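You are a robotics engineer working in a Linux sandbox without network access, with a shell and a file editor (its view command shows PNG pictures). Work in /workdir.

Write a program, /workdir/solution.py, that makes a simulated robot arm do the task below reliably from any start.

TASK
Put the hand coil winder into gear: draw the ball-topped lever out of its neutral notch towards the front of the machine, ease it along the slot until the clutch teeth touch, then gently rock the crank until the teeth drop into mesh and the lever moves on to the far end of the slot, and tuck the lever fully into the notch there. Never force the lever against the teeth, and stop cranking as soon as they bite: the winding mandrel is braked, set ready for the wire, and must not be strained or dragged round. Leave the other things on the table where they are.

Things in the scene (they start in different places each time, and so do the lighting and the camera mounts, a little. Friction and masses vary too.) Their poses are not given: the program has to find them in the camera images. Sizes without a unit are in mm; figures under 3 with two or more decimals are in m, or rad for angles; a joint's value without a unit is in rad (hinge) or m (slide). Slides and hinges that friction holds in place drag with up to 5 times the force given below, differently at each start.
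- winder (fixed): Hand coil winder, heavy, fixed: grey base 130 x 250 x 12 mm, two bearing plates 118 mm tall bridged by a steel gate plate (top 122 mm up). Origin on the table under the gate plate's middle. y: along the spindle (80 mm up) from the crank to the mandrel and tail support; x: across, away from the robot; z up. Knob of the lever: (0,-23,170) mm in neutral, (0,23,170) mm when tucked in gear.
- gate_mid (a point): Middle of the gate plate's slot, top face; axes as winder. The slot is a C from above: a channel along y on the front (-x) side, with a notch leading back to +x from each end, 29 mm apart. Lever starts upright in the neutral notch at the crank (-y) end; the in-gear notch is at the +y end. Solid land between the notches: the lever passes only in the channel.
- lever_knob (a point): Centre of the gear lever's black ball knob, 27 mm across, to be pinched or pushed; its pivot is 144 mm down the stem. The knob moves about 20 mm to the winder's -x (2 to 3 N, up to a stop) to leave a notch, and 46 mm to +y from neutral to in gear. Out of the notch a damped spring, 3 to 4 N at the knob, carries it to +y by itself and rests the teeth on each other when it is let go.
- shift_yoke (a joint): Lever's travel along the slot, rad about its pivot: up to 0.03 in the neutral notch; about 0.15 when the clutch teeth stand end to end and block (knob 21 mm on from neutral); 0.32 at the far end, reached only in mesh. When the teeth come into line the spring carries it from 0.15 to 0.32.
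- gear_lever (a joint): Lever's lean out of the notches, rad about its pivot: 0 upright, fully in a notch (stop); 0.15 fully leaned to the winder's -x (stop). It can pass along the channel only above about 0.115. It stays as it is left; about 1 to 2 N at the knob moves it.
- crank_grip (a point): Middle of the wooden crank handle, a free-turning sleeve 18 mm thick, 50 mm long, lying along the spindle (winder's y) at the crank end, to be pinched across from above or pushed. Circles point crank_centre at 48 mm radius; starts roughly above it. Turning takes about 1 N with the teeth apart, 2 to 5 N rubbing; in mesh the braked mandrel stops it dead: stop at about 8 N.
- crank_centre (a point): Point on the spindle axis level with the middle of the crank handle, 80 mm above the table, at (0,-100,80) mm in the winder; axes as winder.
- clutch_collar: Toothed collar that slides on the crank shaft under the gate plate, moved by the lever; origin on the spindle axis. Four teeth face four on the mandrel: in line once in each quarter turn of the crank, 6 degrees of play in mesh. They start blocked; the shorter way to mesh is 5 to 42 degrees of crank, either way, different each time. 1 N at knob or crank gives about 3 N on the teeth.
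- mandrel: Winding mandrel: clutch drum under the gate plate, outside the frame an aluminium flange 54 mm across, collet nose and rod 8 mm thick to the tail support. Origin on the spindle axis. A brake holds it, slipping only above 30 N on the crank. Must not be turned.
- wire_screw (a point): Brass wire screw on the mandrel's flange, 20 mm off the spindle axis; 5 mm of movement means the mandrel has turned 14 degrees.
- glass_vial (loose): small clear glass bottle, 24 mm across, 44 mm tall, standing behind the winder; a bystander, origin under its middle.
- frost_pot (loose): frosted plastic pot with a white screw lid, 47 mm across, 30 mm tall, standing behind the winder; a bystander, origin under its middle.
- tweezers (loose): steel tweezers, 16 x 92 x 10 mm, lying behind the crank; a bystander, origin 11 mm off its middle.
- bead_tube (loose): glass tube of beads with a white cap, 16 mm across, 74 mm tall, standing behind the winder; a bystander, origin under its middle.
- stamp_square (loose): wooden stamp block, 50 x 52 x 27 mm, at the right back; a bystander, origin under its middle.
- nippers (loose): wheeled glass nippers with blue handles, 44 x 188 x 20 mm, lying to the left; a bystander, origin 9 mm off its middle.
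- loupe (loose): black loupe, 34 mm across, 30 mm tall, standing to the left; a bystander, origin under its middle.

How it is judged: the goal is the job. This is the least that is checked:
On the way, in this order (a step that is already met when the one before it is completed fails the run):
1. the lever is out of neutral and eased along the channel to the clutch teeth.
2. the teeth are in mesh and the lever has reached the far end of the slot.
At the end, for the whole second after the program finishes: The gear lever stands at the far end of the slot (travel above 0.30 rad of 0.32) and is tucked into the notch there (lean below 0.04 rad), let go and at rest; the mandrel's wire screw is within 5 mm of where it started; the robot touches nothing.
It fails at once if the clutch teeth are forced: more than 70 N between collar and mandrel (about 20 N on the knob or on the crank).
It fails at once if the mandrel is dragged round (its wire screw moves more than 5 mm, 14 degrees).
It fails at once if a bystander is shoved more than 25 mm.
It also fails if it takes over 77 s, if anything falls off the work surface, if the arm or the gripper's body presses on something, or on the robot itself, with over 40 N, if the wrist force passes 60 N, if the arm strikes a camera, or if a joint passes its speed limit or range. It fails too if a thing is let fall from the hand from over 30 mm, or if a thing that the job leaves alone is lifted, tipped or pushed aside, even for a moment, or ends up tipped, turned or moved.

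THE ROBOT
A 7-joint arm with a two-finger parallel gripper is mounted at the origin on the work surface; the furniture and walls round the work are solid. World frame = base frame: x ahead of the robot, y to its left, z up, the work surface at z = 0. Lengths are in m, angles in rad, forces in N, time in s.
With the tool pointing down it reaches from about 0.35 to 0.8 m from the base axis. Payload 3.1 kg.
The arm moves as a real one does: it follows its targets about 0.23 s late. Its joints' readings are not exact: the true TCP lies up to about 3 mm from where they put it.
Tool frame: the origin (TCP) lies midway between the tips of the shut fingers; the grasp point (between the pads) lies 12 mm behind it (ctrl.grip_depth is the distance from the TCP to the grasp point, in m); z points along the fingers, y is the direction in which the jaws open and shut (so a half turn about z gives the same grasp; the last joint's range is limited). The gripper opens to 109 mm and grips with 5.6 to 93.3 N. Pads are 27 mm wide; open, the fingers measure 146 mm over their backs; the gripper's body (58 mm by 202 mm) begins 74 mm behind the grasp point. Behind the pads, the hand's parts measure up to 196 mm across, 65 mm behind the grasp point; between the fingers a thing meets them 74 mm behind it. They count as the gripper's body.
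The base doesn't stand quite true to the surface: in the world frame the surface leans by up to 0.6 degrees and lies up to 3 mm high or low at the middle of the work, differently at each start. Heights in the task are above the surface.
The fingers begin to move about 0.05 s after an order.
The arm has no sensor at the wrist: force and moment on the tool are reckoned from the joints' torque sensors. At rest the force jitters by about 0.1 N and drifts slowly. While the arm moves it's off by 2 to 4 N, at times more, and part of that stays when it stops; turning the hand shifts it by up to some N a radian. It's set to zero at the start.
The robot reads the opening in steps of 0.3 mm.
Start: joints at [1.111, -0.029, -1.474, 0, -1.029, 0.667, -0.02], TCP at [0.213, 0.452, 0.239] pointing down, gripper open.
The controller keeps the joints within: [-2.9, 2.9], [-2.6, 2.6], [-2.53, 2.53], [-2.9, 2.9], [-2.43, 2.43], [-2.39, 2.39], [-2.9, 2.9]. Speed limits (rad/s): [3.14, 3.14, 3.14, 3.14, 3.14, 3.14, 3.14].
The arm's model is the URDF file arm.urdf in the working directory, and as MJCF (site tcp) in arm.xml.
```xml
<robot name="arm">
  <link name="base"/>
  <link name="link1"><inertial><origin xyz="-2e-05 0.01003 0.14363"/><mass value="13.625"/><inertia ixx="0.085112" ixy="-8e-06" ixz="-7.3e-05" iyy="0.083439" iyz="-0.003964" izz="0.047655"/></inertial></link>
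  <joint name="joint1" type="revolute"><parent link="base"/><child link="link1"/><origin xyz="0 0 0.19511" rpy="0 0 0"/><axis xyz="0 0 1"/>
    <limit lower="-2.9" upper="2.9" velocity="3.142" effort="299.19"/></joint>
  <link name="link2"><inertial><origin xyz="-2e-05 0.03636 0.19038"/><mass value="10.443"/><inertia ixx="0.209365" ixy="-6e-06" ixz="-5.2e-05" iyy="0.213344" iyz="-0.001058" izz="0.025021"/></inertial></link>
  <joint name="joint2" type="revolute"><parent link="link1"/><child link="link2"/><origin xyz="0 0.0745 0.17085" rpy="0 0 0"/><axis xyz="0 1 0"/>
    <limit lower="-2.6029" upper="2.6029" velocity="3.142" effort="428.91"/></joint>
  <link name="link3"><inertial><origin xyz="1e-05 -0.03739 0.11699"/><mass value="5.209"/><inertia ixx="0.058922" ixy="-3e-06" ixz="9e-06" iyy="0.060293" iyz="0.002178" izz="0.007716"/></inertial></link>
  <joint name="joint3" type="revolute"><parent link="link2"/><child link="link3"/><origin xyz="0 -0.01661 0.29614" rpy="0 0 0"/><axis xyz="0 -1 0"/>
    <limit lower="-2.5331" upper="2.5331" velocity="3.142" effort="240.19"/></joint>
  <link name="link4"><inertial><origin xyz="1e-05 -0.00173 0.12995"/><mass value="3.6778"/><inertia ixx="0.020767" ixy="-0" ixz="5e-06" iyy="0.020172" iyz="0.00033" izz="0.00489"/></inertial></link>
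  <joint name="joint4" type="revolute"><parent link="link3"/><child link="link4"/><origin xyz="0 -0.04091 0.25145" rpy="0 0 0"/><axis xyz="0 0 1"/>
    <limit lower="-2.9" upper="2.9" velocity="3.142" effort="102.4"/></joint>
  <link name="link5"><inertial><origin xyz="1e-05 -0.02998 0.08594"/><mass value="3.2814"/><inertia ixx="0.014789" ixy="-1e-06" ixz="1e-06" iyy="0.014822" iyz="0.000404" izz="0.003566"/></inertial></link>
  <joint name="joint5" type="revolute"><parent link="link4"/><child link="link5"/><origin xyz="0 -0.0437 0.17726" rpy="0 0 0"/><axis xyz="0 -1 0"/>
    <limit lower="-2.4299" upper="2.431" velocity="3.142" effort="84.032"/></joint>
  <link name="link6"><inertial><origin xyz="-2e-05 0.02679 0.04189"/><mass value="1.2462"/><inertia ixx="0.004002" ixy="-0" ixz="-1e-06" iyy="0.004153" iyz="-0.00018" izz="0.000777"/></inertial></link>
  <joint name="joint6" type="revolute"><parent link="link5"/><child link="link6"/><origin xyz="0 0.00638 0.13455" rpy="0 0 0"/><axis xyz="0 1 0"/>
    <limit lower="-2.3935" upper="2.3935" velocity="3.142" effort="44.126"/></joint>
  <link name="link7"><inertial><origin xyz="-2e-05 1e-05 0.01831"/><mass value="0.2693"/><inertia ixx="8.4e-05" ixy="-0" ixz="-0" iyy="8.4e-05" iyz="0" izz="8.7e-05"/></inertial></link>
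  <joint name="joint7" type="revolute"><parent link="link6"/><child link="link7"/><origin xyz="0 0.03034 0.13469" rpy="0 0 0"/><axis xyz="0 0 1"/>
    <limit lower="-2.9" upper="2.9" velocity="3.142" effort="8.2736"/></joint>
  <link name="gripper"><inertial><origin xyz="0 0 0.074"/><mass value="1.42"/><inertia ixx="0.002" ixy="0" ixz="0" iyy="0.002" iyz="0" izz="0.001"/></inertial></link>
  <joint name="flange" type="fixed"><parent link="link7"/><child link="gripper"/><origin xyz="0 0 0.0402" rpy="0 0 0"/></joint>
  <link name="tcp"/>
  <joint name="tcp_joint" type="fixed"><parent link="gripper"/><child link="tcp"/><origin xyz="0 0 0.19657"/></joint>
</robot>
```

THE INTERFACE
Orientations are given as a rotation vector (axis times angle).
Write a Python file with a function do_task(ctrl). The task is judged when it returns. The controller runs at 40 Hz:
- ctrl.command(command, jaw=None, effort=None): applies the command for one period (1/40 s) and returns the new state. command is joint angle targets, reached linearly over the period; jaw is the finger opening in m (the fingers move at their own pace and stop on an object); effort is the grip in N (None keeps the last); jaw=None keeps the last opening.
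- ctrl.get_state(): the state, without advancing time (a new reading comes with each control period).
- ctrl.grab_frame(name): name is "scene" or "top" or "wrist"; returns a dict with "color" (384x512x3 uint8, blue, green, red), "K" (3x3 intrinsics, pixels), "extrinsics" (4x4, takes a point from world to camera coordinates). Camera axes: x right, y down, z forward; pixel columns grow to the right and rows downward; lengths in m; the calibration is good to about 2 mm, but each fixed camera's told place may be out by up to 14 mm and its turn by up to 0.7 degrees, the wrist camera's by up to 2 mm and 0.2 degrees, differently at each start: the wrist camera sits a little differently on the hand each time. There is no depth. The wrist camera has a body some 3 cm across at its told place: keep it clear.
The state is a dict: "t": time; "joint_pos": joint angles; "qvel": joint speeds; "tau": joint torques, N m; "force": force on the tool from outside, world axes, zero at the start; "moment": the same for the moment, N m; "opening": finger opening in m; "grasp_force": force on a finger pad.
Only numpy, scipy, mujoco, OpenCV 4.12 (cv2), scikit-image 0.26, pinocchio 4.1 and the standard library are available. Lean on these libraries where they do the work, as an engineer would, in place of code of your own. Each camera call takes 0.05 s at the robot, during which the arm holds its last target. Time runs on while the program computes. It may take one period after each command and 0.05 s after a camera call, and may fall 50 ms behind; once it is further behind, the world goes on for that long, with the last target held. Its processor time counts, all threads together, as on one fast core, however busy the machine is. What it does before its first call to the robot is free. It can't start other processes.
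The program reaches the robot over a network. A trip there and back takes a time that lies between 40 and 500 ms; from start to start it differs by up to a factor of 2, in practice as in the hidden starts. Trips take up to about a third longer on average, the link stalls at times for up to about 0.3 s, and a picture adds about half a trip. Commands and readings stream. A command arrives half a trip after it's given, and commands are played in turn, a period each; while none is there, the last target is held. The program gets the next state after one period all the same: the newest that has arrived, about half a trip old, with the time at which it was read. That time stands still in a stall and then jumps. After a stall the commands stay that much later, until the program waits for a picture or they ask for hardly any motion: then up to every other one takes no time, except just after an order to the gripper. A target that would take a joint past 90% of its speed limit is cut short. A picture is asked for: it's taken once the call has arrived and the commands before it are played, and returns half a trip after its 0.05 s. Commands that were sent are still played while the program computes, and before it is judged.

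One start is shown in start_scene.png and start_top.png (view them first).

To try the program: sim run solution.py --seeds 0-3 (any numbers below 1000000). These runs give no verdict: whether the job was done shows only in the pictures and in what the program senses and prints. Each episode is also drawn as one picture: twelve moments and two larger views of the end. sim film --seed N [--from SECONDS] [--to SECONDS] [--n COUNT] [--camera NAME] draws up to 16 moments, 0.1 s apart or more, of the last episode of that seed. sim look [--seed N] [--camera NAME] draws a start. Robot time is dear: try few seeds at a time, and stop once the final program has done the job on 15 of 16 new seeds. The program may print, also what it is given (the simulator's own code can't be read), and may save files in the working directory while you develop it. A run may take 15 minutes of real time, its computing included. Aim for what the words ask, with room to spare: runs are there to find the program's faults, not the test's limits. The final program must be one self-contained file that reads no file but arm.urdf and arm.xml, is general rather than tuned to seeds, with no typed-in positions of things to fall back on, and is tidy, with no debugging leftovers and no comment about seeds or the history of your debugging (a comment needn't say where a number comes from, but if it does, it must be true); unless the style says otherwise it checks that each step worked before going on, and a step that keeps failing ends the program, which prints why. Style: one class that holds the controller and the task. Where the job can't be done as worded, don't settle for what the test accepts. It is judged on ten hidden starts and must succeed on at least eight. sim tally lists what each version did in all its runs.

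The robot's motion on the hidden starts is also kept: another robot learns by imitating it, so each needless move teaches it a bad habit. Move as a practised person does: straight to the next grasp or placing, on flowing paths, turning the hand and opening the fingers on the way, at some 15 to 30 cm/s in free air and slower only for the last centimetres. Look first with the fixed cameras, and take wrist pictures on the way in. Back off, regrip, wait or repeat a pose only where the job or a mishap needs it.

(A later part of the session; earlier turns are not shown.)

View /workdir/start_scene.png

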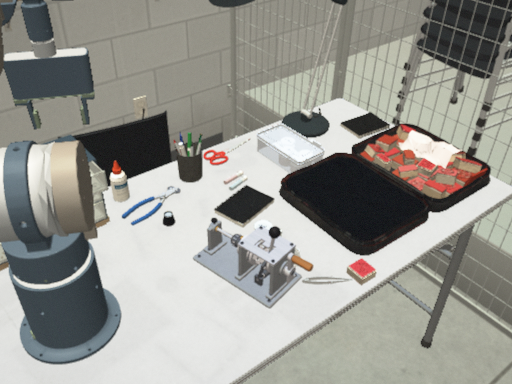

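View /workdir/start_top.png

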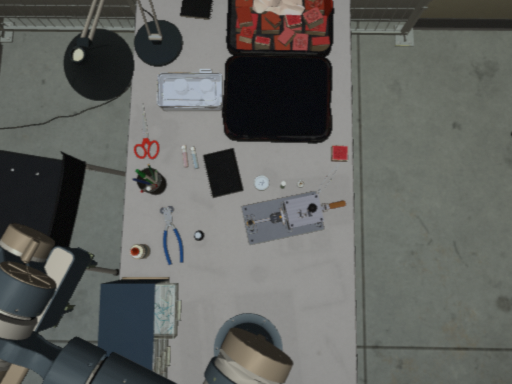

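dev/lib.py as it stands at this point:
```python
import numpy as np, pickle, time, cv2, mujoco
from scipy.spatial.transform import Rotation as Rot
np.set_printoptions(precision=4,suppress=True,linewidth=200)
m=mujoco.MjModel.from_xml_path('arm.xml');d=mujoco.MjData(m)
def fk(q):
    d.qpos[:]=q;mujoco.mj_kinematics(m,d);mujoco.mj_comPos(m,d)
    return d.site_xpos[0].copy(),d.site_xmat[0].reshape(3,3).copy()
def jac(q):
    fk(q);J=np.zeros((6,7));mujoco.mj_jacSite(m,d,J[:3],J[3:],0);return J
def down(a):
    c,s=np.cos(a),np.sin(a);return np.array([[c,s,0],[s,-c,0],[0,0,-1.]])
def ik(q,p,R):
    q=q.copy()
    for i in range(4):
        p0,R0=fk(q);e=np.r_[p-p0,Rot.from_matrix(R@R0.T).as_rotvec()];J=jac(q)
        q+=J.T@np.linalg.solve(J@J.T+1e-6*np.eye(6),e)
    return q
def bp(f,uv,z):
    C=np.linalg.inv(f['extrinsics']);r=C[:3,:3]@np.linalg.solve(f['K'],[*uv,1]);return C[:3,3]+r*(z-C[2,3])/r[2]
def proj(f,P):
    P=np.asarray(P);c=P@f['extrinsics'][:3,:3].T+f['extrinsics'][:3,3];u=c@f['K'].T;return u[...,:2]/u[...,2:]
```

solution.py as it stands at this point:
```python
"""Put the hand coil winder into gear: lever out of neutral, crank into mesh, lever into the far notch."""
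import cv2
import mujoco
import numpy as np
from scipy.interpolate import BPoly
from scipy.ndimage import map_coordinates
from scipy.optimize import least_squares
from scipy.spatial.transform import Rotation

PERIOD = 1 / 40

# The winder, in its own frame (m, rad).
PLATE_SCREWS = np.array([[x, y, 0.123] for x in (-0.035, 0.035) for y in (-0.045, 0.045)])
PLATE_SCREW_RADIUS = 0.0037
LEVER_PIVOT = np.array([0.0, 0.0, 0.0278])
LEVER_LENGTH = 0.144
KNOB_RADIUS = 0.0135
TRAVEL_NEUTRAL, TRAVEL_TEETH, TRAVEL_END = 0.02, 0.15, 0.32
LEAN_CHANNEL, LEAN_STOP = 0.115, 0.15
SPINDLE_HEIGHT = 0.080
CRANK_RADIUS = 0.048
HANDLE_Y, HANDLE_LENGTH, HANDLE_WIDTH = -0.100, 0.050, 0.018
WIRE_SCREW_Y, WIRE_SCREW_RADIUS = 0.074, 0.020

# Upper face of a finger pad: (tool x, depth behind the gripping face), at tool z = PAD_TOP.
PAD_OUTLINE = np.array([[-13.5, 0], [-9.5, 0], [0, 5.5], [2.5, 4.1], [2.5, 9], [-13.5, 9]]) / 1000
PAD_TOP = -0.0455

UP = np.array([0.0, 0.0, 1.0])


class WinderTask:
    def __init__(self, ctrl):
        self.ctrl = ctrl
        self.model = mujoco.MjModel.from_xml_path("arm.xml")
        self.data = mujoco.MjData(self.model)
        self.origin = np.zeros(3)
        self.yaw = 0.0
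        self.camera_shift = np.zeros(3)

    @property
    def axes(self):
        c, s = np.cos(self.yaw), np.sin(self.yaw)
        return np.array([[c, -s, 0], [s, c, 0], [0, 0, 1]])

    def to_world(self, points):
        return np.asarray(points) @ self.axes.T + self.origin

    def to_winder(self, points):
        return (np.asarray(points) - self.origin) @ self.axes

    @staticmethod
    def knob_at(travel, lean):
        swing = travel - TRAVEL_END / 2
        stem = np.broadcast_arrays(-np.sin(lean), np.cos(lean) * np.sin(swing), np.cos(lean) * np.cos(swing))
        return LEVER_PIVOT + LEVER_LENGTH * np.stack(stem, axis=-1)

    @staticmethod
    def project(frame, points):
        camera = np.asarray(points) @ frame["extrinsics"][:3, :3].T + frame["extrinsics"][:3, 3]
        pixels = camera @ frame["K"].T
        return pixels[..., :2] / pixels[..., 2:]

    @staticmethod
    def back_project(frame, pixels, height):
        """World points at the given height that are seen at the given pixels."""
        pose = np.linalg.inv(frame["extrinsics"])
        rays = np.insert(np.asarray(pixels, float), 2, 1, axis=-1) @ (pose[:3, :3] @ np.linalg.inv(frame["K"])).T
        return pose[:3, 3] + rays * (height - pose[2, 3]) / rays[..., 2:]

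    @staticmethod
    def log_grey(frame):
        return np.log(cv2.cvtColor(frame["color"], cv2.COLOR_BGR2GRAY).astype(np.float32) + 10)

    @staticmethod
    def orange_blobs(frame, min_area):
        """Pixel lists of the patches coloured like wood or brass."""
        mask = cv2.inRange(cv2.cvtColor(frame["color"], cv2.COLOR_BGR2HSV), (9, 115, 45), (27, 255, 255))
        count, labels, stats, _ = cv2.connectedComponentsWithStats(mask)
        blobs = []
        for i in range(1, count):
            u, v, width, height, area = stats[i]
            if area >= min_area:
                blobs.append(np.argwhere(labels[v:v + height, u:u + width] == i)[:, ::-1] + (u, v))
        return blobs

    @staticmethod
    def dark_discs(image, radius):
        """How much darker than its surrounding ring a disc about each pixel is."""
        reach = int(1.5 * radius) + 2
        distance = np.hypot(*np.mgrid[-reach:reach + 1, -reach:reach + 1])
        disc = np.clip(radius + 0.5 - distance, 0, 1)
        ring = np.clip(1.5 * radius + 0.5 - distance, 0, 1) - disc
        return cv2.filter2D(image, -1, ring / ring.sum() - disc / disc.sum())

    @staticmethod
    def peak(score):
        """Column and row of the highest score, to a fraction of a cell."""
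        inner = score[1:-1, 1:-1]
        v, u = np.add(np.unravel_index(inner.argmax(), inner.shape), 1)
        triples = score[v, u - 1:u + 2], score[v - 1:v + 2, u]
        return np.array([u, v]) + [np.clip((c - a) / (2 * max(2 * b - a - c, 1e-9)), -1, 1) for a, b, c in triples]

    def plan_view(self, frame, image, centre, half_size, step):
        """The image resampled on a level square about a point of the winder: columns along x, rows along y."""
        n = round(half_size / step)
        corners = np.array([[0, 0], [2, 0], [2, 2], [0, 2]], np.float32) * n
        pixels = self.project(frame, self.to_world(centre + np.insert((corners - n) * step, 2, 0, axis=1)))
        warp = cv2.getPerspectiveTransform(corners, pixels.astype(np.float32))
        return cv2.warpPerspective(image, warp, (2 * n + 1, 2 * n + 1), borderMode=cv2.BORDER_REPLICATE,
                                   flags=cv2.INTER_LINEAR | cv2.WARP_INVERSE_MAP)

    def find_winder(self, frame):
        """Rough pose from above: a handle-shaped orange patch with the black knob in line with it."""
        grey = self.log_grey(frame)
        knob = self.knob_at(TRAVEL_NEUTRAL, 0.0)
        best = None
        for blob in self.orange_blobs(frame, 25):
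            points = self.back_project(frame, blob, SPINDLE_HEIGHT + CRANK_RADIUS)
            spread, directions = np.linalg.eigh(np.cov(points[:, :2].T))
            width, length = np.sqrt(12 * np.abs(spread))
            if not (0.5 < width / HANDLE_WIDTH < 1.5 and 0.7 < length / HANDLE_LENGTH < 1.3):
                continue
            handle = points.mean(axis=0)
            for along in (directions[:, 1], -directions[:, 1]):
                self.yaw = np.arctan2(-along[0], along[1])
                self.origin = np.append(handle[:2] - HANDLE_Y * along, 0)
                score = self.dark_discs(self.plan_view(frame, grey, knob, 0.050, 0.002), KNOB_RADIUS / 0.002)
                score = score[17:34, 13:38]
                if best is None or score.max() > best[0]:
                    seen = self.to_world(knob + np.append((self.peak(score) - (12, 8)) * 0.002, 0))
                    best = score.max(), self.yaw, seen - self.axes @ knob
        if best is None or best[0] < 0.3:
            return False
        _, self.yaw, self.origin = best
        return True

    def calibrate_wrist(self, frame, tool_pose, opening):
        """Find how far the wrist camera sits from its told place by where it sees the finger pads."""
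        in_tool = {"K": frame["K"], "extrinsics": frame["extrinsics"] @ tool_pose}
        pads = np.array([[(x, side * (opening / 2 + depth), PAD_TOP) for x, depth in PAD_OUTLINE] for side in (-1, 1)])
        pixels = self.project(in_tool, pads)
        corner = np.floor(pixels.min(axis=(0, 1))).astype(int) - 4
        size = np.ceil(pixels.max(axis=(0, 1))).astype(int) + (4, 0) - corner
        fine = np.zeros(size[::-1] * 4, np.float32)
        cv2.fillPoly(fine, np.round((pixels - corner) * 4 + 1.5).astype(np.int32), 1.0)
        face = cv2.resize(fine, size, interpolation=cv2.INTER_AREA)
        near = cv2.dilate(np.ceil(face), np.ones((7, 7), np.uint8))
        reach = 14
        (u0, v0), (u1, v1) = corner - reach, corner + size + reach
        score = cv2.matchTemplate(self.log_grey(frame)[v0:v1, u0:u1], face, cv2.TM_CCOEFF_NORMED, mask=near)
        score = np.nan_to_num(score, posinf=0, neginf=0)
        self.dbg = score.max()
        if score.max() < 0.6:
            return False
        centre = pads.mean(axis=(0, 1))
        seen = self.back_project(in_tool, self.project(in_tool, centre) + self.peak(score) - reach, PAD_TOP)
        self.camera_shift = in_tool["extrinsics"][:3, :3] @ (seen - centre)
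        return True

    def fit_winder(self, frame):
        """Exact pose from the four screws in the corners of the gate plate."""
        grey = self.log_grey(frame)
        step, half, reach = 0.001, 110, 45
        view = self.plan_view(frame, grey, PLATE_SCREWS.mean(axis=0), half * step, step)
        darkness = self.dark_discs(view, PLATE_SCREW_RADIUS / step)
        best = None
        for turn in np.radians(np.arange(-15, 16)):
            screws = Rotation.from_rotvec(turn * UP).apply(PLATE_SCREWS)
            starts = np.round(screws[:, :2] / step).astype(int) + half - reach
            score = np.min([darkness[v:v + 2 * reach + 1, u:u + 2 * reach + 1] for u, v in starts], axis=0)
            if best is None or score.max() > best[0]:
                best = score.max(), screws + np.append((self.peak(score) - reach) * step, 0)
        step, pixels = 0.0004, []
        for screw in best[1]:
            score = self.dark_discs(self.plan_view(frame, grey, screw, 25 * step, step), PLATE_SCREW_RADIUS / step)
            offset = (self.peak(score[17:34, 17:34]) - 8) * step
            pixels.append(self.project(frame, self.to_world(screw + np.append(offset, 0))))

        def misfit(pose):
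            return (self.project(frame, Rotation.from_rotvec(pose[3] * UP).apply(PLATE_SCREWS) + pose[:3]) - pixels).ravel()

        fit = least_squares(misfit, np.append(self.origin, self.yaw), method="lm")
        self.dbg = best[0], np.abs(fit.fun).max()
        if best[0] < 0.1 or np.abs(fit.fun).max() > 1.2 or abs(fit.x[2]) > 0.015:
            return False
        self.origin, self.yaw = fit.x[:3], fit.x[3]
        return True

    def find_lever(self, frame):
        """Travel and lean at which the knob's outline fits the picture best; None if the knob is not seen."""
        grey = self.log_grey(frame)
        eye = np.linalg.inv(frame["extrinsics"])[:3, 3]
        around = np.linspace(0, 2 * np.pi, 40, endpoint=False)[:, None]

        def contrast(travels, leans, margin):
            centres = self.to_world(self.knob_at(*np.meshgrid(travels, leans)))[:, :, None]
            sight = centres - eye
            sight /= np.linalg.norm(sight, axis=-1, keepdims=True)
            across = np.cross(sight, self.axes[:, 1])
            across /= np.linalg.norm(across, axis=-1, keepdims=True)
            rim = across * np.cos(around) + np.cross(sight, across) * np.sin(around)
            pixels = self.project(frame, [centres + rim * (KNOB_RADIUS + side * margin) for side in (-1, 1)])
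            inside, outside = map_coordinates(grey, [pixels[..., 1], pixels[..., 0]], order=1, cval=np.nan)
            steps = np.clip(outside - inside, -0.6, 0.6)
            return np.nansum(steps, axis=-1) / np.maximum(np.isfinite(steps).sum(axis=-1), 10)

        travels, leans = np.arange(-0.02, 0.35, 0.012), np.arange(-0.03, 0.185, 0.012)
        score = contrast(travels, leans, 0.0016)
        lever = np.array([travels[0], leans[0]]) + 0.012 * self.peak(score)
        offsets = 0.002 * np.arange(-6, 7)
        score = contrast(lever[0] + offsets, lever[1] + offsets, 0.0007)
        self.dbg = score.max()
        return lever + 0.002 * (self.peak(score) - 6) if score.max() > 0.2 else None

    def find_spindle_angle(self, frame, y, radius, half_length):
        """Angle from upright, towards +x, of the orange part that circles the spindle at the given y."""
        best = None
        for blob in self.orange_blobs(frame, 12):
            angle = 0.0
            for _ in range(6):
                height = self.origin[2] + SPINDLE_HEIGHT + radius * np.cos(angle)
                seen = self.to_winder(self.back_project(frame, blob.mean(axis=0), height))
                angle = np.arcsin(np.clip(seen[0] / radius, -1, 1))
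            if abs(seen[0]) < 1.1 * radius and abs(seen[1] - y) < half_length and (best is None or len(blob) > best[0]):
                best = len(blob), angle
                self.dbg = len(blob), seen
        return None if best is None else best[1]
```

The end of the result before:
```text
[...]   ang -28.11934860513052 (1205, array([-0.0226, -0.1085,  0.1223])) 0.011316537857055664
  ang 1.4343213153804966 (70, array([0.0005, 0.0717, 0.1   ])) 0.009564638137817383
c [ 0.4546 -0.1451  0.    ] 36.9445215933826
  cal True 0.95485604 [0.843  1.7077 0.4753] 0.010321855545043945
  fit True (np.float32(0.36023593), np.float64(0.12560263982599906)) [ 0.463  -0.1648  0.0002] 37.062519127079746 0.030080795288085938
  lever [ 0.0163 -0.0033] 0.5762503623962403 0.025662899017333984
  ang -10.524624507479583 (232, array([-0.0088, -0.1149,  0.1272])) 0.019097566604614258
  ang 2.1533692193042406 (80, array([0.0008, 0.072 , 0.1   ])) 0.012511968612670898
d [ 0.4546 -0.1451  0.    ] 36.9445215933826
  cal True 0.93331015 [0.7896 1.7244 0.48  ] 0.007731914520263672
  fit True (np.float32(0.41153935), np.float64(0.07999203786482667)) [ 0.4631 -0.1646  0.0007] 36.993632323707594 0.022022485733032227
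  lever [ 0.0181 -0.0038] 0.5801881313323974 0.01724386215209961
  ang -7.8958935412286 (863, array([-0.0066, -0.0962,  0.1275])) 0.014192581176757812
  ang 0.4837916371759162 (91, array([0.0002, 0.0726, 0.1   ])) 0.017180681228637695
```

```bash
cd /workdir; python - <<'E'
s=open('solution.py').read()
a=s.index("    @staticmethod\n    def orange_blobs");b=s.index("    @staticmethod\n    def dark_discs")
s=s[:a]+'''    @staticmethod
    def orange_mask(frame):
        """1 where the picture has the colour of the wooden handle or of brass."""
        return cv2.inRange(cv2.cvtColor(frame["color"], cv2.COLOR_BGR2HSV), (9, 115, 45), (27, 255, 255)) // 255

'''+s[b:]
s=s.replace('''        for blob in self.orange_blobs(frame, 25):
            points = self.back_project(frame, blob, SPINDLE''','''        mask = cv2.morphologyEx(self.orange_mask(frame), cv2.MORPH_OPEN, np.ones((2, 2), np.uint8))
        for patch in regionprops(label(mask)):
            if patch.area < 25:
                continue
            points = self.back_project(frame, patch.coords[:, ::-1], SPINDLE''')
s=s.replace("import Rotation\n","import Rotation\nfrom skimage.measure import label, regionprops\n")
a=s.index("    def find_spindle_angle")
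s=s[:a]+'''    def find_spindle_angle(self, frame, y, radius, length, width):
        """Angle from upright, towards +x, of an orange rod that lies along the spindle and circles it."""
        mask = cv2.GaussianBlur(self.orange_mask(frame).astype(np.float32), (0, 0), 0.8)
        angles = np.radians(np.arange(-75, 75.1, 0.25))
        centres = self.to_world(self.on_spindle(angles, y, radius))
        across = np.cross(centres - np.linalg.inv(frame["extrinsics"])[:3, 3], self.axes[:, 1])
        across /= np.linalg.norm(across, axis=-1, keepdims=True)
        lengthwise = np.linspace(-0.4, 0.4, 9)[:, None, None] * length * self.axes[:, 1]
        sideways = np.array([-0.7, -0.6, -0.5, -0.4, -0.3, 0.3, 0.4, 0.5, 0.6, 0.7])
        pixels = self.project(frame, centres + lengthwise + sideways[:, None, None, None] * width * across)
        cover = map_coordinates(mask, [pixels[..., 1], pixels[..., 0]], order=1).mean(axis=1)
        weights = (0.5 - np.abs(sideways)) / 0.6
        score = weights @ cover
        self.dbg = score.max()
        return angles[score > 0.9 * score.max()].mean() if score.max() > 0.15 else None

    @staticmethod
    def on_spindle(angle, y, radius):
        return np.stack(np.broadcast_arrays(radius * np.sin(angle), y, SPINDLE_HEIGHT + radius * np.cos(angle)), axis=-1)

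    # ---- arm

    def tool_pose(self, joints):
        self.data.qpos[:] = joints
        mujoco.mj_kinematics(self.model, self.data)
        pose = np.eye(4)
        pose[:3, :3] = self.data.site("tcp").xmat.reshape(3, 3)
        pose[:3, 3] = self.data.site("tcp").xpos
        return pose

    def grasp_point(self, joints):
        return (self.tool_pose(joints) @ (0, 0, -self.ctrl.grip_depth, 1))[:3]

    def step(self, point, attitude=None):
        """Command the grasp point and the hand's attitude for one period."""
        self.point = point
        if attitude is not None:
            self.attitude = attitude
        tcp = point + self.attitude.apply(UP) * self.ctrl.grip_depth
        jacobian = np.zeros((6, 7))
        for _ in range(3):
            pose = self.tool_pose(self.joints)
            mujoco.mj_comPos(self.model, self.data)
            mujoco.mj_jacSite(self.model, self.data, jacobian[:3], jacobian[3:], self.data.site("tcp").id)
            error = np.append(tcp - pose[:3, 3], (self.attitude * Rotation.from_matrix(pose[:3, :3].T)).as_rotvec())
            self.joints = self.joints + jacobian.T @ np.linalg.solve(jacobian @ jacobian.T + 1e-6 * np.eye(6), error)
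        self.joints = np.clip(self.joints, *(self.model.jnt_range + (0.04, -0.04)).T)
        self.state = self.ctrl.command(self.joints, jaw=self.jaw, effort=self.effort)

    def hold(self, seconds):
        for _ in range(round(seconds / PERIOD)):
            self.step(self.point)

    def pace(self, length, speed, end_speed):
        """Distances along a path, one for each period, speeding up and slowing down smoothly."""
        done = 0.0
        while done < length:
            braking = np.sqrt(end_speed ** 2 + 2 * 0.3 * (length - done))
            self.speed = min(speed, self.speed + 0.6 * PERIOD, braking)
            done = min(length, done + self.speed * PERIOD)
            yield done
        self.speed = end_speed

    def move(self, controls, speed, end_speed=0.0):
        curve = BPoly(np.vstack([self.point, self.to_world(controls)])[:, None], [0, 1])
        points = curve(np.linspace(0, 1, 400))
        arc = np.append(0, np.cumsum(np.linalg.norm(np.diff(points, axis=0), axis=1)))
        start = self.attitude
        turn = (Rotation.from_matrix(self.axes @ [[0, -1, 0], [-1, 0, 0], [0, 0, -1]]) * start.inv()).as_rotvec()
        for done in self.pace(arc[-1], speed, end_speed):
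            share = done / arc[-1]
            self.step(curve(np.interp(done, arc, np.linspace(0, 1, 400))),
                      Rotation.from_rotvec(turn * share ** 2 * (3 - 2 * share)) * start)

    def wrist_frame(self):
        frame = self.ctrl.grab_frame("wrist")
        self.state = self.ctrl.get_state()
        frame = dict(frame, extrinsics=frame["extrinsics"].copy())
        frame["extrinsics"][:3, 3] += self.camera_shift
        return frame
'''
s=s.replace('''        self.camera_shift = np.zeros(3)
''','''        self.camera_shift = np.zeros(3)
        self.state = ctrl.get_state()
        self.joints = np.array(self.state["joint_pos"])
        self.point = self.grasp_point(self.joints)
        self.attitude = Rotation.from_matrix(self.tool_pose(self.joints)[:3, :3])
        self.speed = 0.0
        self.jaw, self.effort = None, None
''')
open('solution.py','w').write(s)
E
cat > dev/rec.py <<'E'

import pickle, time
np.set_printoptions(precision=4,suppress=True,linewidth=200)
class Rec:
    def __init__(s,c): s.c=c;s.grip_depth=c.grip_depth;s.log=[];s.frs=[];s.tag=''
    def get_state(s): return s.c.get_state()
    def command(s,q,jaw=None,effort=None):
        st=s.c.command(q,jaw=jaw,effort=effort);s.log.append((np.array(q),st,jaw,effort,s.tag));return st
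    def grab_frame(s,n):
        f=s.c.grab_frame(n);s.frs.append((n,f,len(s.log),s.c.get_state(),s.tag));return f
    def save(s,w,name):
        fn='dev/%s_%.0f.pkl'%(name,np.degrees(w.yaw)*10);print(fn)
        pickle.dump(dict(log=s.log,frs=s.frs,origin=w.origin,yaw=w.yaw,shift=w.camera_shift),open(fn,'wb'))
E
cat > dev/x2.py <<'E'
def do_task(ctrl):
    r=Rec(ctrl);w=WinderTask(r)
    try: exp(r,w)
    finally: r.save(w,'x2')
def exp(r,w):
    mount=np.linalg.inv(w.tool_pose(w.joints))@np.linalg.inv(r.grab_frame('wrist')['extrinsics'])
    assert w.find_winder(r.grab_frame('top'))
    w.jaw,w.effort=.055,5.6
    k=w.knob_at(.02,0);look=k+(0,-.04,.11)
    w.move([w.to_winder(w.point+(.1,-.1,.08)),look+(0,.15,.08),look],.28,.08)
    f=w.wrist_frame()
    assert w.calibrate_wrist(f,np.linalg.inv(mount@f['extrinsics']),w.state['opening'])
    f['extrinsics'][:3,3]+=w.camera_shift
    assert w.fit_winder(f);print(w.origin,np.degrees(w.yaw),w.camera_shift)
    lv=w.find_lever(f);print(lv)
    th=w.find_spindle_angle(f,HANDLE_Y,CRANK_RADIUS,.05,.018);print(np.degrees(th),w.dbg)
    sc=w.find_spindle_angle(f,.072,.02,.005,.007);print(np.degrees(sc),w.dbg)
    w.speed=0
    k=w.knob_at(lv[0]-.004,0)
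    w.move([k+(0,0,.05),k],.2);w.hold(.4);r.tag='pinch';w.wrist_frame()
    w.jaw=0;w.hold(1.2);print('open',w.state['opening']);w.wrist_frame();f0=w.state['force']
    r.tag='draw';w.move([w.knob_at(lv[0]-.004,.135)],.03);w.hold(.5);w.wrist_frame()
    r.tag='stop'
    for l in np.arange(.135,.18,.0005):
        w.step(w.to_world(w.knob_at(lv[0]-.004,l)))
        if np.linalg.norm(w.state['force']-f0)>13:break
    w.hold(.3);w.wrist_frame()
    w.move([w.knob_at(lv[0]-.004,.14)],.03);w.hold(.4)
    r.tag='ease';w.move([w.knob_at(.135,.14)],.025);w.hold(.5);w.wrist_frame()
    r.tag='release';w.jaw=.045;w.hold(.5);print(w.find_lever(w.wrist_frame()))
    r.tag='tocrank';h=w.on_spindle(th,-.095,CRANK_RADIUS);p=w.to_winder(w.point)
    w.move([p+(0,-.05,0),h+(0,0,.045),h],.15);w.hold(.4);print(w.find_lever(w.wrist_frame()))
    r.tag='pinch2';w.jaw=0;w.hold(1.);print('open',w.state['opening']);o0=w.state['opening'];f0=w.state['force']
    r.tag='crank';sg=np.sign(sc-th);th0=th;done=False
    while not done and abs(th-th0)<np.radians(55):
        for i in range(4):
            th+=sg*np.radians(.25);w.step(w.to_world(w.on_spindle(th,-.095,CRANK_RADIUS)))
            if abs((w.state['force']-f0)@w.axes[:,0])>11 or w.state['opening']>o0+.004: done=True;break
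        if not done:
            f=w.wrist_frame();lv=w.find_lever(f)
    print('stopped',np.degrees(th))
    r.tag='held';w.hold(.4);w.wrist_frame()
    r.tag='back';w.move([w.on_spindle(th-sg*np.radians(4),-.095,CRANK_RADIUS)],.02);w.hold(1);w.wrist_frame()
    r.tag='rel2';w.jaw=.05;w.hold(.4);p=w.to_winder(w.point);k=w.knob_at(.32,.14)
    w.move([p+(0,0,.07),k+(0,-.06,.03)],.15);w.hold(.3);lv=w.find_lever(w.wrist_frame());print(lv)
    if lv[0]<.3:return
    k=w.knob_at(*lv);w.move([k+(0,0,.03),k],.1);w.hold(.4);r.tag='pinch3';w.jaw=0;w.hold(1.);f0=w.state['force'];w.wrist_frame()
    r.tag='tuck';w.move([w.knob_at(lv[0],.02)],.03)
    for l in np.arange(.02,-.02,-.0005):
        w.step(w.to_world(w.knob_at(lv[0],l)))
        if np.linalg.norm(w.state['force']-f0)>13:break
    w.hold(.3);w.wrist_frame();r.tag='rel3';w.jaw=.05;w.hold(.4);w.move([w.to_winder(w.point)+(0,0,.06)],.15);w.hold(.3);print(w.find_lever(w.wrist_frame()))
E
cat solution.py dev/rec.py dev/x2.py > dev/p2.py; sim run dev/p2.py --seeds 0
```

```text
seed 0: ran (34.97 s, 0.06 s of it while the program computed)
  peaks (forces smoothed over 0.04 s; joint_speed as a share of its limit): {'wrist_N': 11.13, 'joint_speed': 0.32}
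  printed:
    [ 0.4627 -0.1958  0.0029] 6.048406800810886 [0.0028 0.0021 0.0006]
    [ 0.0181 -0.0011]
    4.124999999999999 0.9647019554395229
    24.750000000000004 0.6145629485448201
    open 0.026433
    [0.1475 0.145 ]
    [0.1484 0.145 ]
    open 0.01782
    stopped 60.12499999999968
    [0.1454 0.1475]
    dev/x2_60.pkl
seed 0 drawn, picture: /workdir/pics/film_4_0.png
1 run
```

```bash
cd /workdir; cat > dev/show.py <<'E'
from lib import *
import sys;sys.path.insert(0,'.')
from solution import *
class C:
    grip_depth=.0115
    def get_state(s): return {'joint_pos':np.zeros(7)}
def load(fn):
    D=pickle.load(open(fn,'rb'));w=WinderTask(C());w.origin=D['origin'];w.yaw=D['yaw'];w.camera_shift=D['shift'];return D,w
def fix(w,f):
    f=dict(f,extrinsics=f['extrinsics'].copy());f['extrinsics'][:3,3]+=w.camera_shift;return f
if __name__=='__main__':
    D,w=load(sys.argv[1]);tags=sys.argv[2].split(',');k=int(sys.argv[3])
    fr={i:(n,f) for n,f,i,s,t in D['frs']}
    for i,(q,s,j,e,t) in enumerate(D['log']):
        if t in tags or tags==['all']:
            if i%k==0: print(t,'%.2f'%s['t'],(w.to_winder(w.grasp_point(q))*1e3).round(1),(w.to_winder(w.grasp_point(s['joint_pos']))*1e3).round(1),(s['force']@w.axes).round(1),'%.1f %.1f'%(s['opening']*1e3,s['grasp_force']))
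            if i+1 in fr and fr[i+1][0]=='wrist' and len(sys.argv)>4: print('      pic',w.find_lever(fix(w,fr[i+1][1])))
E
python dev/show.py dev/x2_60.pkl pinch,draw,stop,ease,release 3 p; python dev/show.py dev/x2_60.pkl tocrank,pinch2,crank,held,back 6
```

View /workdir/pics/film_4_0.png

```text
pinch 5.18 [  0.  -20.9 170.3] [  0.4 -21.  170.9] [-5.4  0.2 -0.2] 54.9 0.0
pinch 5.26 [ -0.  -20.9 170.3] [  0.3 -20.9 170.6] [-5.3 -0.  -0. ] 54.9 0.0
pinch 5.33 [  0.  -20.9 170.3] [  0.2 -20.9 170.5] [-5.2  0.2 -0.2] 48.1 0.0
pinch 5.41 [  0.  -20.9 170.3] [  0.2 -20.8 170.4] [-5.2  0.3 -0.1] 34.7 0.0
pinch 5.48 [ -0.  -20.9 170.3] [  0.5 -20.9 170.4] [-4.5  1.  -0.8] 26.4 5.6
pinch 5.56 [ -0.  -20.9 170.3] [  0.6 -20.8 170.4] [-4.3  1.  -0.4] 26.4 5.6
pinch 5.63 [  0.  -20.9 170.3] [  0.6 -20.8 170.4] [-4.4  1.  -0.5] 26.4 5.6
pinch 5.71 [ -0.  -20.9 170.3] [  0.6 -20.9 170.4] [-4.1  1.1 -0.5] 26.4 5.6
pinch 5.78 [ -0.  -20.9 170.3] [  0.5 -20.9 170.4] [-4.   1.4  0.1] 26.4 5.6
pinch 5.86 [ -0.  -20.9 170.3] [  0.6 -20.9 170.4] [-3.8  1.7  0.3] 26.4 5.6
pinch 5.92 [ -0.  -20.9 170.3] [  0.5 -20.9 170.4] [-3.7  1.6  0.2] 26.4 5.6
pinch 6.00 [ -0.  -20.9 170.3] [  0.5 -20.9 170.4] [-3.6  1.8  0.4] 26.4 5.6
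pinch 6.08 [  0.  -20.9 170.3] [  0.5 -20.9 170.4] [-3.6  2.   0.3] 26.4 5.6
pinch 6.16 [  0.  -20.9 170.3] [  0.5 -20.9 170.4] [-3.5  2.2  0.4] 26.4 5.6
pinch 6.23 [ -0.  -20.9 170.3] [  0.5 -20.9 170.4] [-3.4  2.2  0.6] 26.4 5.6
pinch 6.31 [ -0.  -20.9 170.3] [  0.5 -20.9 170.4] [-3.4  2.3  0.5] 26.4 5.6
      pic [ 0.0208 -0.0034]
draw 6.52 [ -0.4 -20.9 170.2] [  0.5 -20.9 170.4] [-3.3  2.3  0.9] 26.4 5.6
draw 6.59 [ -2.6 -20.9 170.1] [  0.5 -20.9 170.4] [-3.4  2.4  1.3] 26.4 5.6
draw 6.67 [ -4.9 -20.9 169.9] [  0.5 -20.9 170.4] [-3.4  2.4  1.6] 26.4 5.6
draw 6.74 [ -7.1 -20.9 169.8] [  0.5 -20.9 170.2] [-3.2  2.3  5.8] 26.4 5.6
draw 6.82 [ -9.4 -20.8 169.6] [  0.3 -21.  170.3] [-1.7  2.4  5.4] 26.4 5.6
draw 6.89 [-11.6 -20.8 169.5] [ -0.6 -21.  170.3] [-0.2  3.5  5.5] 26.4 5.6
draw 6.97 [-13.8 -20.8 169.3] [ -2.3 -21.  170.3] [0.2 3.4 5.6] 26.4 5.6
draw 7.04 [-16.1 -20.8 169.2] [ -4.3 -21.1 170.3] [0.4 3.  4.4] 26.4 5.6
draw 7.12 [-18.3 -20.8 169. ] [ -6.6 -21.2 170.1] [0.4 3.4 4.7] 26.4 5.6
draw 7.19 [-19.4 -20.7 169. ] [ -8.7 -21.3 170.1] [1.  3.5 4.7] 26.4 5.6
draw 7.27 [-19.4 -20.7 169. ] [-11.1 -21.1 169.9] [1.4 3.9 4.3] 26.4 5.6
draw 7.34 [-19.4 -20.7 169. ] [-13.7 -20.8 169.6] [0.7 2.7 3.8] 26.4 5.6
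draw 7.41 [-19.4 -20.7 169. ] [-15.2 -20.7 169.5] [0.8 2.8 4. ] 26.4 5.6
draw 7.49 [-19.4 -20.7 169. ] [-16.  -20.8 169.5] [1.3 2.7 3.9] 26.4 5.6
draw 7.57 [-19.4 -20.7 169. ] [-16.2 -20.8 169.5] [1.7 3.  4. ] 26.4 5.6
draw 7.64 [-19.4 -20.7 169. ] [-16.4 -20.8 169.4] [1.8 3.  4.3] 26.4 5.6
      pic [0.0271 0.1124]
stop 7.86 [-19.4 -20.7 169. ] [-16.4 -20.8 169.5] [2.  3.1 4.1] 26.4 5.6
stop 7.93 [-19.6 -20.7 168.9] [-16.4 -20.8 169.4] [2.1 3.2 4.1] 26.4 5.6
stop 8.01 [-19.8 -20.7 168.9] [-16.4 -20.8 169.5] [2.  3.1 4.2] 26.4 5.6
stop 8.08 [-20.  -20.7 168.9] [-16.4 -20.8 169.5] [2.1 3.2 4.2] 26.4 5.6
stop 8.16 [-20.2 -20.7 168.9] [-16.5 -20.8 169.4] [2.2 3.1 3.9] 26.4 5.6
stop 8.23 [-20.5 -20.7 168.8] [-16.7 -20.8 169.4] [2.  3.  4.3] 26.4 5.6
stop 8.31 [-20.7 -20.7 168.8] [-16.9 -20.8 169.4] [1.7 3.1 4.8] 26.4 5.6
stop 8.38 [-20.9 -20.7 168.8] [-17.1 -20.8 169.3] [1.5 2.9 4.3] 26.4 5.6
stop 8.46 [-21.1 -20.7 168.7] [-17.4 -20.8 169.3] [1.6 2.9 4.5] 26.4 5.6
stop 8.53 [-21.3 -20.7 168.7] [-17.5 -20.8 169.3] [1.7 3.1 4.7] 26.4 5.6
stop 8.61 [-21.5 -20.7 168.7] [-17.8 -20.8 169.3] [1.6 2.9 4.7] 26.4 5.6
stop 8.68 [-21.7 -20.7 168.6] [-17.9 -20.8 169.3] [1.4 3.  4.1] 26.4 5.6
stop 8.76 [-21.9 -20.7 168.6] [-18.3 -20.7 169.2] [1.5 3.  4.7] 26.4 5.6
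stop 8.83 [-22.2 -20.7 168.6] [-18.4 -20.7 169.2] [1.5 3.1 4.5] 26.4 5.6
stop 8.91 [-22.4 -20.7 168.5] [-18.7 -20.8 169.2] [1.5 3.  4.7] 26.4 5.6
stop 8.98 [-22.6 -20.7 168.5] [-18.9 -20.7 169.1] [1.2 2.8 5. ] 26.4 5.6
stop 9.06 [-22.8 -20.7 168.5] [-19.1 -20.8 169.1] [0.9 2.8 4.6] 26.4 5.6
stop 9.13 [-23.  -20.7 168.4] [-19.3 -20.7 169. ] [0.9 2.8 4.8] 26.4 5.6
stop 9.21 [-23.2 -20.7 168.4] [-19.5 -20.7 169. ] [1.  2.6 4.1] 26.4 5.6
stop 9.28 [-23.4 -20.7 168.4] [-19.8 -20.7 168.9] [0.8 2.7 5.3] 26.4 5.6
stop 9.36 [-23.7 -20.6 168.3] [-19.9 -20.7 169. ] [1.3 3.  4.9] 26.4 5.6
stop 9.43 [-23.9 -20.6 168.3] [-20.2 -20.7 168.9] [0.8 2.7 4.9] 26.4 5.6
stop 9.45 [-24.1 -20.6 168.3] [-20.2 -20.7 168.9] [0.8 2.8 4.8] 26.4 5.6
stop 9.58 [-24.3 -20.6 168.2] [-20.6 -20.7 168.8] [0.8 2.6 4.7] 26.4 5.6
stop 9.66 [-24.5 -20.6 168.2] [-20.8 -20.7 168.8] [0.7 2.3 4.8] 26.4 5.6
stop 9.73 [-24.7 -20.6 168.2] [-20.9 -20.7 168.8] [0.9 2.3 4.9] 26.4 5.6
stop 9.81 [-24.9 -20.6 168.1] [-21.1 -20.7 168.8] [0.9 2.1 5. ] 26.4 5.6
stop 9.88 [-25.1 -20.6 168.1] [-21.3 -20.6 168.7] [1.  2.3 5.3] 26.4 5.6
stop 9.96 [-25.4 -20.6 168. ] [-21.3 -20.7 168.7] [1.4 2.2 5.2] 26.4 5.6
stop 10.03 [-25.6 -20.6 168. ] [-21.4 -20.7 168.7] [1.6 2.6 4.9] 26.4 5.6
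stop 10.10 [-25.7 -20.6 168. ] [-21.4 -20.7 168.7] [2.  2.8 5.2] 26.4 5.6
stop 10.18 [-25.7 -20.6 168. ] [-21.4 -20.7 168.7] [2.6 2.9 5. ] 26.4 5.6
stop 10.26 [-25.7 -20.6 168. ] [-21.4 -20.8 168.7] [2.7 2.8 4.9] 26.4 5.6
stop 10.33 [-25.7 -20.6 168. ] [-21.5 -20.9 168.7] [3.2 2.9 4.7] 26.4 5.6
      pic [0.0258 0.1471]
stop 10.55 [-25.3 -20.6 168. ] [-21.6 -20.9 168.7] [3.5 3.1 4.6] 26.4 5.6
stop 10.62 [-23.1 -20.7 168.4] [-21.6 -20.9 168.7] [3.4 3.  4.7] 26.4 5.6
stop 10.70 [-20.9 -20.7 168.7] [-21.5 -21.  168.7] [3.6 3.  4.6] 26.4 5.6
stop 10.78 [-20.1 -20.7 168.9] [-21.5 -21.  168.7] [3.4 3.1 4.3] 26.4 5.6
stop 10.85 [-20.1 -20.7 168.9] [-21.4 -21.  168.7] [1.8 3.  4.3] 26.4 5.6
stop 10.93 [-20.1 -20.7 168.9] [-21.1 -20.8 168.7] [-1.   2.4  5. ] 26.4 5.6
stop 11.00 [-20.1 -20.7 168.9] [-21.  -20.5 168.7] [-1.8  2.4  5.3] 26.4 5.6
stop 11.07 [-20.1 -20.7 168.9] [-21.  -20.3 168.7] [-3.   2.2  5.9] 26.4 5.6
stop 11.15 [-20.1 -20.7 168.9] [-21.  -20.2 168.7] [-3.3  2.2  5.7] 26.4 5.6
ease 11.22 [-20.1 -19.1 169. ] [-20.9 -20.2 168.7] [-3.4  2.1  5.4] 26.4 5.6
ease 11.30 [-20.1 -17.2 169.2] [-20.9 -20.2 168.7] [-3.6  2.1  5.3] 26.4 5.6
ease 11.38 [-20.1 -15.4 169.3] [-20.9 -20.1 168.7] [-4.1  1.8  5.6] 26.4 5.6
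ease 11.45 [-20.1 -13.5 169.5] [-20.8 -19.6 168.7] [-4.8  1.6  6. ] 26.4 5.6
ease 11.53 [-20.1 -11.6 169.7] [-20.8 -18.5 168.9] [-5.3  1.5  6. ] 26.4 5.6
ease 11.60 [-20.1  -9.8 169.8] [-20.8 -16.8 169.1] [-5.   1.8  6.1] 26.4 5.6
ease 11.68 [-20.1  -7.9 170. ] [-20.9 -14.9 169.3] [-4.7  1.5  5.6] 26.4 5.6
ease 11.75 [-20.1  -6.  170.1] [-20.9 -13.  169.4] [-4.2  1.3  5.9] 26.4 5.6
ease 11.82 [-20.1  -4.2 170.3] [-20.9 -11.1 169.6] [-3.8  1.7  5.3] 26.4 5.6
ease 11.90 [-20.1  -3.6 170.3] [-20.9  -9.2 169.7] [-3.   1.4  4.2] 26.4 5.6
ease 11.97 [-20.1  -3.6 170.3] [-20.9  -7.3 169.8] [-3.1  1.6  4. ] 26.4 5.6
ease 12.05 [-20.1  -3.6 170.3] [-20.9  -5.5 169.9] [-3.5  1.8  3. ] 26.4 5.6
ease 12.12 [-20.1  -3.6 170.3] [-20.9  -4.3 170. ] [-3.3  2.2  3. ] 26.4 5.6
ease 12.19 [-20.1  -3.6 170.3] [-20.9  -3.9 169.9] [-3.6  2.1  2.2] 26.4 5.6
ease 12.28 [-20.1  -3.6 170.3] [-20.9  -3.9 170. ] [-4.2  1.7  2.1] 26.4 5.6
ease 12.35 [-20.1  -3.6 170.3] [-20.9  -3.8 170. ] [-4.3  1.7  1.8] 26.4 5.6
      pic [0.1465 0.1461]
release 12.57 [-20.1  -3.6 170.3] [-20.8  -3.8 170. ] [-4.5  1.5  0.7] 26.4 5.6
release 12.64 [-20.1  -3.6 170.3] [-20.8  -3.8 170. ] [-4.7  1.4 -0.9] 27.3 0.0
release 12.72 [-20.1  -3.6 170.3] [-19.9  -4.6 170.1] [-3.4 -0.3 -1.3] 37.4 0.0
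release 12.79 [-20.1  -3.6 170.3] [-19.9  -4.3 170.1] [-3.1  0.5 -1.2] 43.4 0.0
release 12.87 [-20.1  -3.6 170.3] [-19.9  -4.2 170.1] [-3.6  0.3 -0.9] 44.5 0.0
release 12.94 [-20.1  -3.6 170.3] [-19.7  -4.1 170.2] [-3.3 -0.1 -0.8] 44.8 0.0
release 13.02 [-20.1  -3.6 170.3] [-19.7  -4.  170.2] [-3.2 -0.1 -0.9] 44.8 0.0
      pic [0.1475 0.145 ]
tocrank 13.22 [-20.1  -5.8 170.3] [-19.6  -3.9 170.2] [-3.4 -0.2 -0.7] 45.1 0.0
tocrank 13.37 [-19.2 -20.4 170.4] [-19.6  -3.9 170.2] [-3.5 -0.2 -0.7] 45.1 0.0
tocrank 13.53 [-15.6 -42.6 169.9] [-18.8  -8.7 171.2] [-4.7  2.8  0.1] 45.1 0.0
tocrank 13.68 [ -9.7 -64.1 167. ] [-17.4 -25.4 170.8] [-4.7  0.9 -0.5] 45.1 0.0
tocrank 13.82 [ -2.3 -83.2 158.2] [-14.  -46.6 169. ] [-4.9  1.4 -0.6] 45.1 0.0
tocrank 13.97 [  2.3 -92.9 143.3] [ -7.8 -67.7 164.7] [-6.3  1.6  1.7] 45.1 0.0
tocrank 14.12 [  3.4 -94.9 132. ] [ -1.5 -84.8 153.8] [-4.   0.8  0.4] 45.1 0.0
tocrank 14.28 [  3.5 -95.  127.9] [  0.3 -91.1 139.6] [-5.2  0.6 -0.7] 45.1 0.0
tocrank 14.43 [  3.5 -95.  127.9] [  3.4 -94.2 132.4] [-4.5 -0.4  0.2] 45.1 0.0
tocrank 14.57 [  3.5 -95.  127.9] [  3.5 -94.4 129.4] [-4.9 -0.2  0.2] 45.1 0.0
pinch2 14.86 [  3.5 -95.  127.9] [  3.7 -94.9 128.4] [-4.6 -0.2 -0.2] 45.1 0.0
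pinch2 15.01 [  3.5 -95.  127.9] [  3.6 -94.9 128.1] [-4.5 -0.1 -0.2] 32.4 0.0
pinch2 15.16 [  3.5 -95.  127.9] [  3.7 -95.  128.1] [-4.5  0.2  0. ] 17.8 5.6
pinch2 15.31 [  3.5 -95.  127.9] [  3.7 -95.  128. ] [-4.5  0.2  0.7] 17.8 5.6
pinch2 15.46 [  3.5 -95.  127.9] [  3.7 -95.  128. ] [-4.3  0.5  0.9] 17.8 5.6
pinch2 15.61 [  3.5 -95.  127.9] [  3.7 -95.  128. ] [-4.2  0.6  1.2] 17.8 5.6
pinch2 15.76 [  3.5 -95.  127.9] [  3.7 -95.  128. ] [-3.8  0.8  1.4] 17.8 5.6
crank 15.91 [  4.3 -95.  127.8] [  3.7 -95.  128. ] [-3.9  1.   1.4] 17.8 5.6
crank 16.32 [  5.5 -95.  127.7] [  3.8 -95.  127.8] [-5.9  2.8  8.5] 17.8 5.6
crank 16.62 [  6.8 -95.  127.5] [  4.  -95.1 127.7] [-6.7  3.3  9.3] 17.8 5.6
crank 17.03 [  8.  -95.  127.3] [  5.5 -95.  127.6] [-6.3  3.5  9.5] 17.8 5.6
crank 17.32 [  9.3 -95.  127.1] [  6.7 -95.1 127.4] [-6.   3.6  9.5] 17.8 5.6
crank 17.73 [ 10.5 -95.  126.8] [  8.2 -95.1 127.2] [-6.6  3.5  8.4] 17.8 5.6
crank 18.02 [ 11.7 -95.  126.5] [  9.4 -95.1 127. ] [-5.9  4.1  9.2] 17.8 5.6
crank 18.45 [ 12.9 -95.  126.2] [ 11.  -95.1 126.7] [-5.6  3.7  9.4] 17.8 5.6
crank 18.73 [ 14.1 -95.  125.9] [ 12.1 -95.1 126.4] [-5.5  4.2  9.4] 17.8 5.6
crank 19.14 [ 15.3 -95.  125.5] [ 13.7 -95.  126. ] [-4.5  4.   9.2] 17.8 5.6
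crank 19.43 [ 16.5 -95.  125.1] [ 14.8 -95.1 125.7] [-4.3  4.6  8.9] 17.8 5.6
crank 19.85 [ 17.7 -95.  124.6] [ 16.2 -95.1 125.2] [-3.9  5.2  9.4] 17.8 5.6
crank 20.13 [ 18.9 -95.  124.1] [ 17.4 -95.1 124.8] [-3.5  6.   9.9] 17.8 5.6
crank 20.57 [ 20.  -95.  123.6] [ 18.8 -95.1 124.2] [-2.8  5.5  9.3] 17.8 5.6
crank 20.86 [ 21.1 -95.  123.1] [ 19.9 -95.1 123.8] [-2.5  5.5  9.6] 17.8 5.6
crank 21.28 [ 22.3 -95.  122.5] [ 21.2 -95.1 123.2] [-2.7  6.2  9.5] 17.8 5.6
crank 21.57 [ 23.4 -95.  121.9] [ 22.3 -95.1 122.6] [-2.3  6.5  8.9] 17.8 5.6
crank 22.00 [ 24.5 -95.  121.3] [ 23.6 -95.1 121.9] [-2.3  6.9  9. ] 17.8 5.6
crank 22.29 [ 25.5 -95.  120.7] [ 24.6 -95.1 121.3] [-2.1  7.2  8.8] 17.8 5.6
crank 22.71 [ 26.6 -95.  120. ] [ 25.9 -95.1 120.6] [-1.5  6.9  8.2] 17.8 5.6
crank 23.00 [ 27.6 -95.  119.3] [ 26.9 -95.1 120. ] [-1.3  6.7  8.5] 17.8 5.6
crank 23.42 [ 28.6 -95.  118.5] [ 28.1 -95.1 119.1] [-1.8  7.   8.3] 17.8 5.6
crank 23.71 [ 29.6 -95.  117.8] [ 29.1 -95.  118.4] [-1.9  6.5  8.4] 17.8 5.6
crank 24.06 [ 30.6 -95.  117. ] [ 30.  -95.  117.7] [-1.7  6.6  7.3] 17.8 5.6
crank 24.62 [ 31.6 -95.  116.2] [ 31.2 -95.  116.8] [-0.8  6.9  7.8] 17.8 5.6
crank 25.04 [ 32.5 -95.  115.3] [ 32.3 -95.  115.9] [-1.4  6.6  7.5] 17.8 5.6
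crank 25.32 [ 33.4 -95.  114.5] [ 33.1 -95.  115.1] [-1.2  7.3  7.2] 17.8 5.6
crank 25.75 [ 34.3 -95.  113.6] [ 34.2 -95.  114.1] [-1.1  6.9  7.9] 17.8 5.6
crank 26.03 [ 35.2 -95.  112.7] [ 35.  -95.  113.3] [-0.7  6.9  8.5] 17.8 5.6
crank 26.46 [ 36.  -95.  111.7] [ 36.  -95.  112.2] [-1.1  6.3  7.5] 17.8 5.6
crank 26.75 [ 36.8 -95.  110.8] [ 36.8 -95.  111.4] [-0.9  5.8  7.2] 17.8 5.6
crank 27.36 [ 37.6 -95.  109.8] [ 37.8 -95.  110.3] [-0.6  6.   6.7] 17.8 5.6
crank 27.64 [ 38.4 -95.  108.8] [ 38.4 -95.  109.5] [-0.3  6.4  6.7] 17.8 5.6
crank 28.07 [ 39.1 -95.  107.8] [ 39.3 -95.  108.4] [-0.6  6.5  6.8] 17.8 5.6
crank 28.37 [ 39.9 -95.  106.8] [ 39.9 -95.  107.4] [-0.   6.3  6.8] 17.8 5.6
crank 28.99 [ 40.5 -95.  105.7] [ 40.7 -95.  106.3] [0.7 6.5 6.4] 17.8 5.6
crank 29.27 [ 41.2 -95.  104.6] [ 41.3 -95.  105.4] [1.1 6.3 5.9] 17.8 5.6
held 29.69 [ 41.6 -95.  103.9] [ 42.1 -95.  104.1] [1.1 6.2 5.2] 17.8 5.6
held 29.84 [ 41.6 -95.  103.9] [ 42.3 -95.  103.6] [1.1 6.6 5.5] 17.8 5.6
held 29.99 [ 41.6 -95.  103.9] [ 42.4 -94.9 103.6] [1.  6.9 5.5] 17.8 5.6
back 30.15 [ 40.6 -95.  105.5] [ 42.4 -95.  103.6] [0.9 6.8 5.6] 17.8 5.6
back 30.43 [ 39.9 -95.  106.8] [ 42.4 -95.  103.5] [1.  6.9 5.5] 17.8 5.6
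back 30.57 [ 39.9 -95.  106.8] [ 42.4 -95.  103.6] [1.  6.8 5.4] 17.8 5.6
back 30.73 [ 39.9 -95.  106.8] [ 42.1 -94.9 104.2] [0.8 6.1 0.2] 17.8 5.6
back 30.88 [ 39.9 -95.  106.8] [ 41.7 -94.9 104.8] [0.4 5.  0.2] 17.8 5.6
back 31.02 [ 39.9 -95.  106.8] [ 41.7 -95.  105. ] [0.3 4.8 0.1] 17.8 5.6
back 31.18 [ 39.9 -95.  106.8] [ 41.7 -94.9 104.9] [0.4 4.8 0. ] 17.8 5.6
back 31.32 [ 39.9 -95.  106.8] [ 41.7 -94.9 104.9] [0.3 4.8 0. ] 17.8 5.6
```

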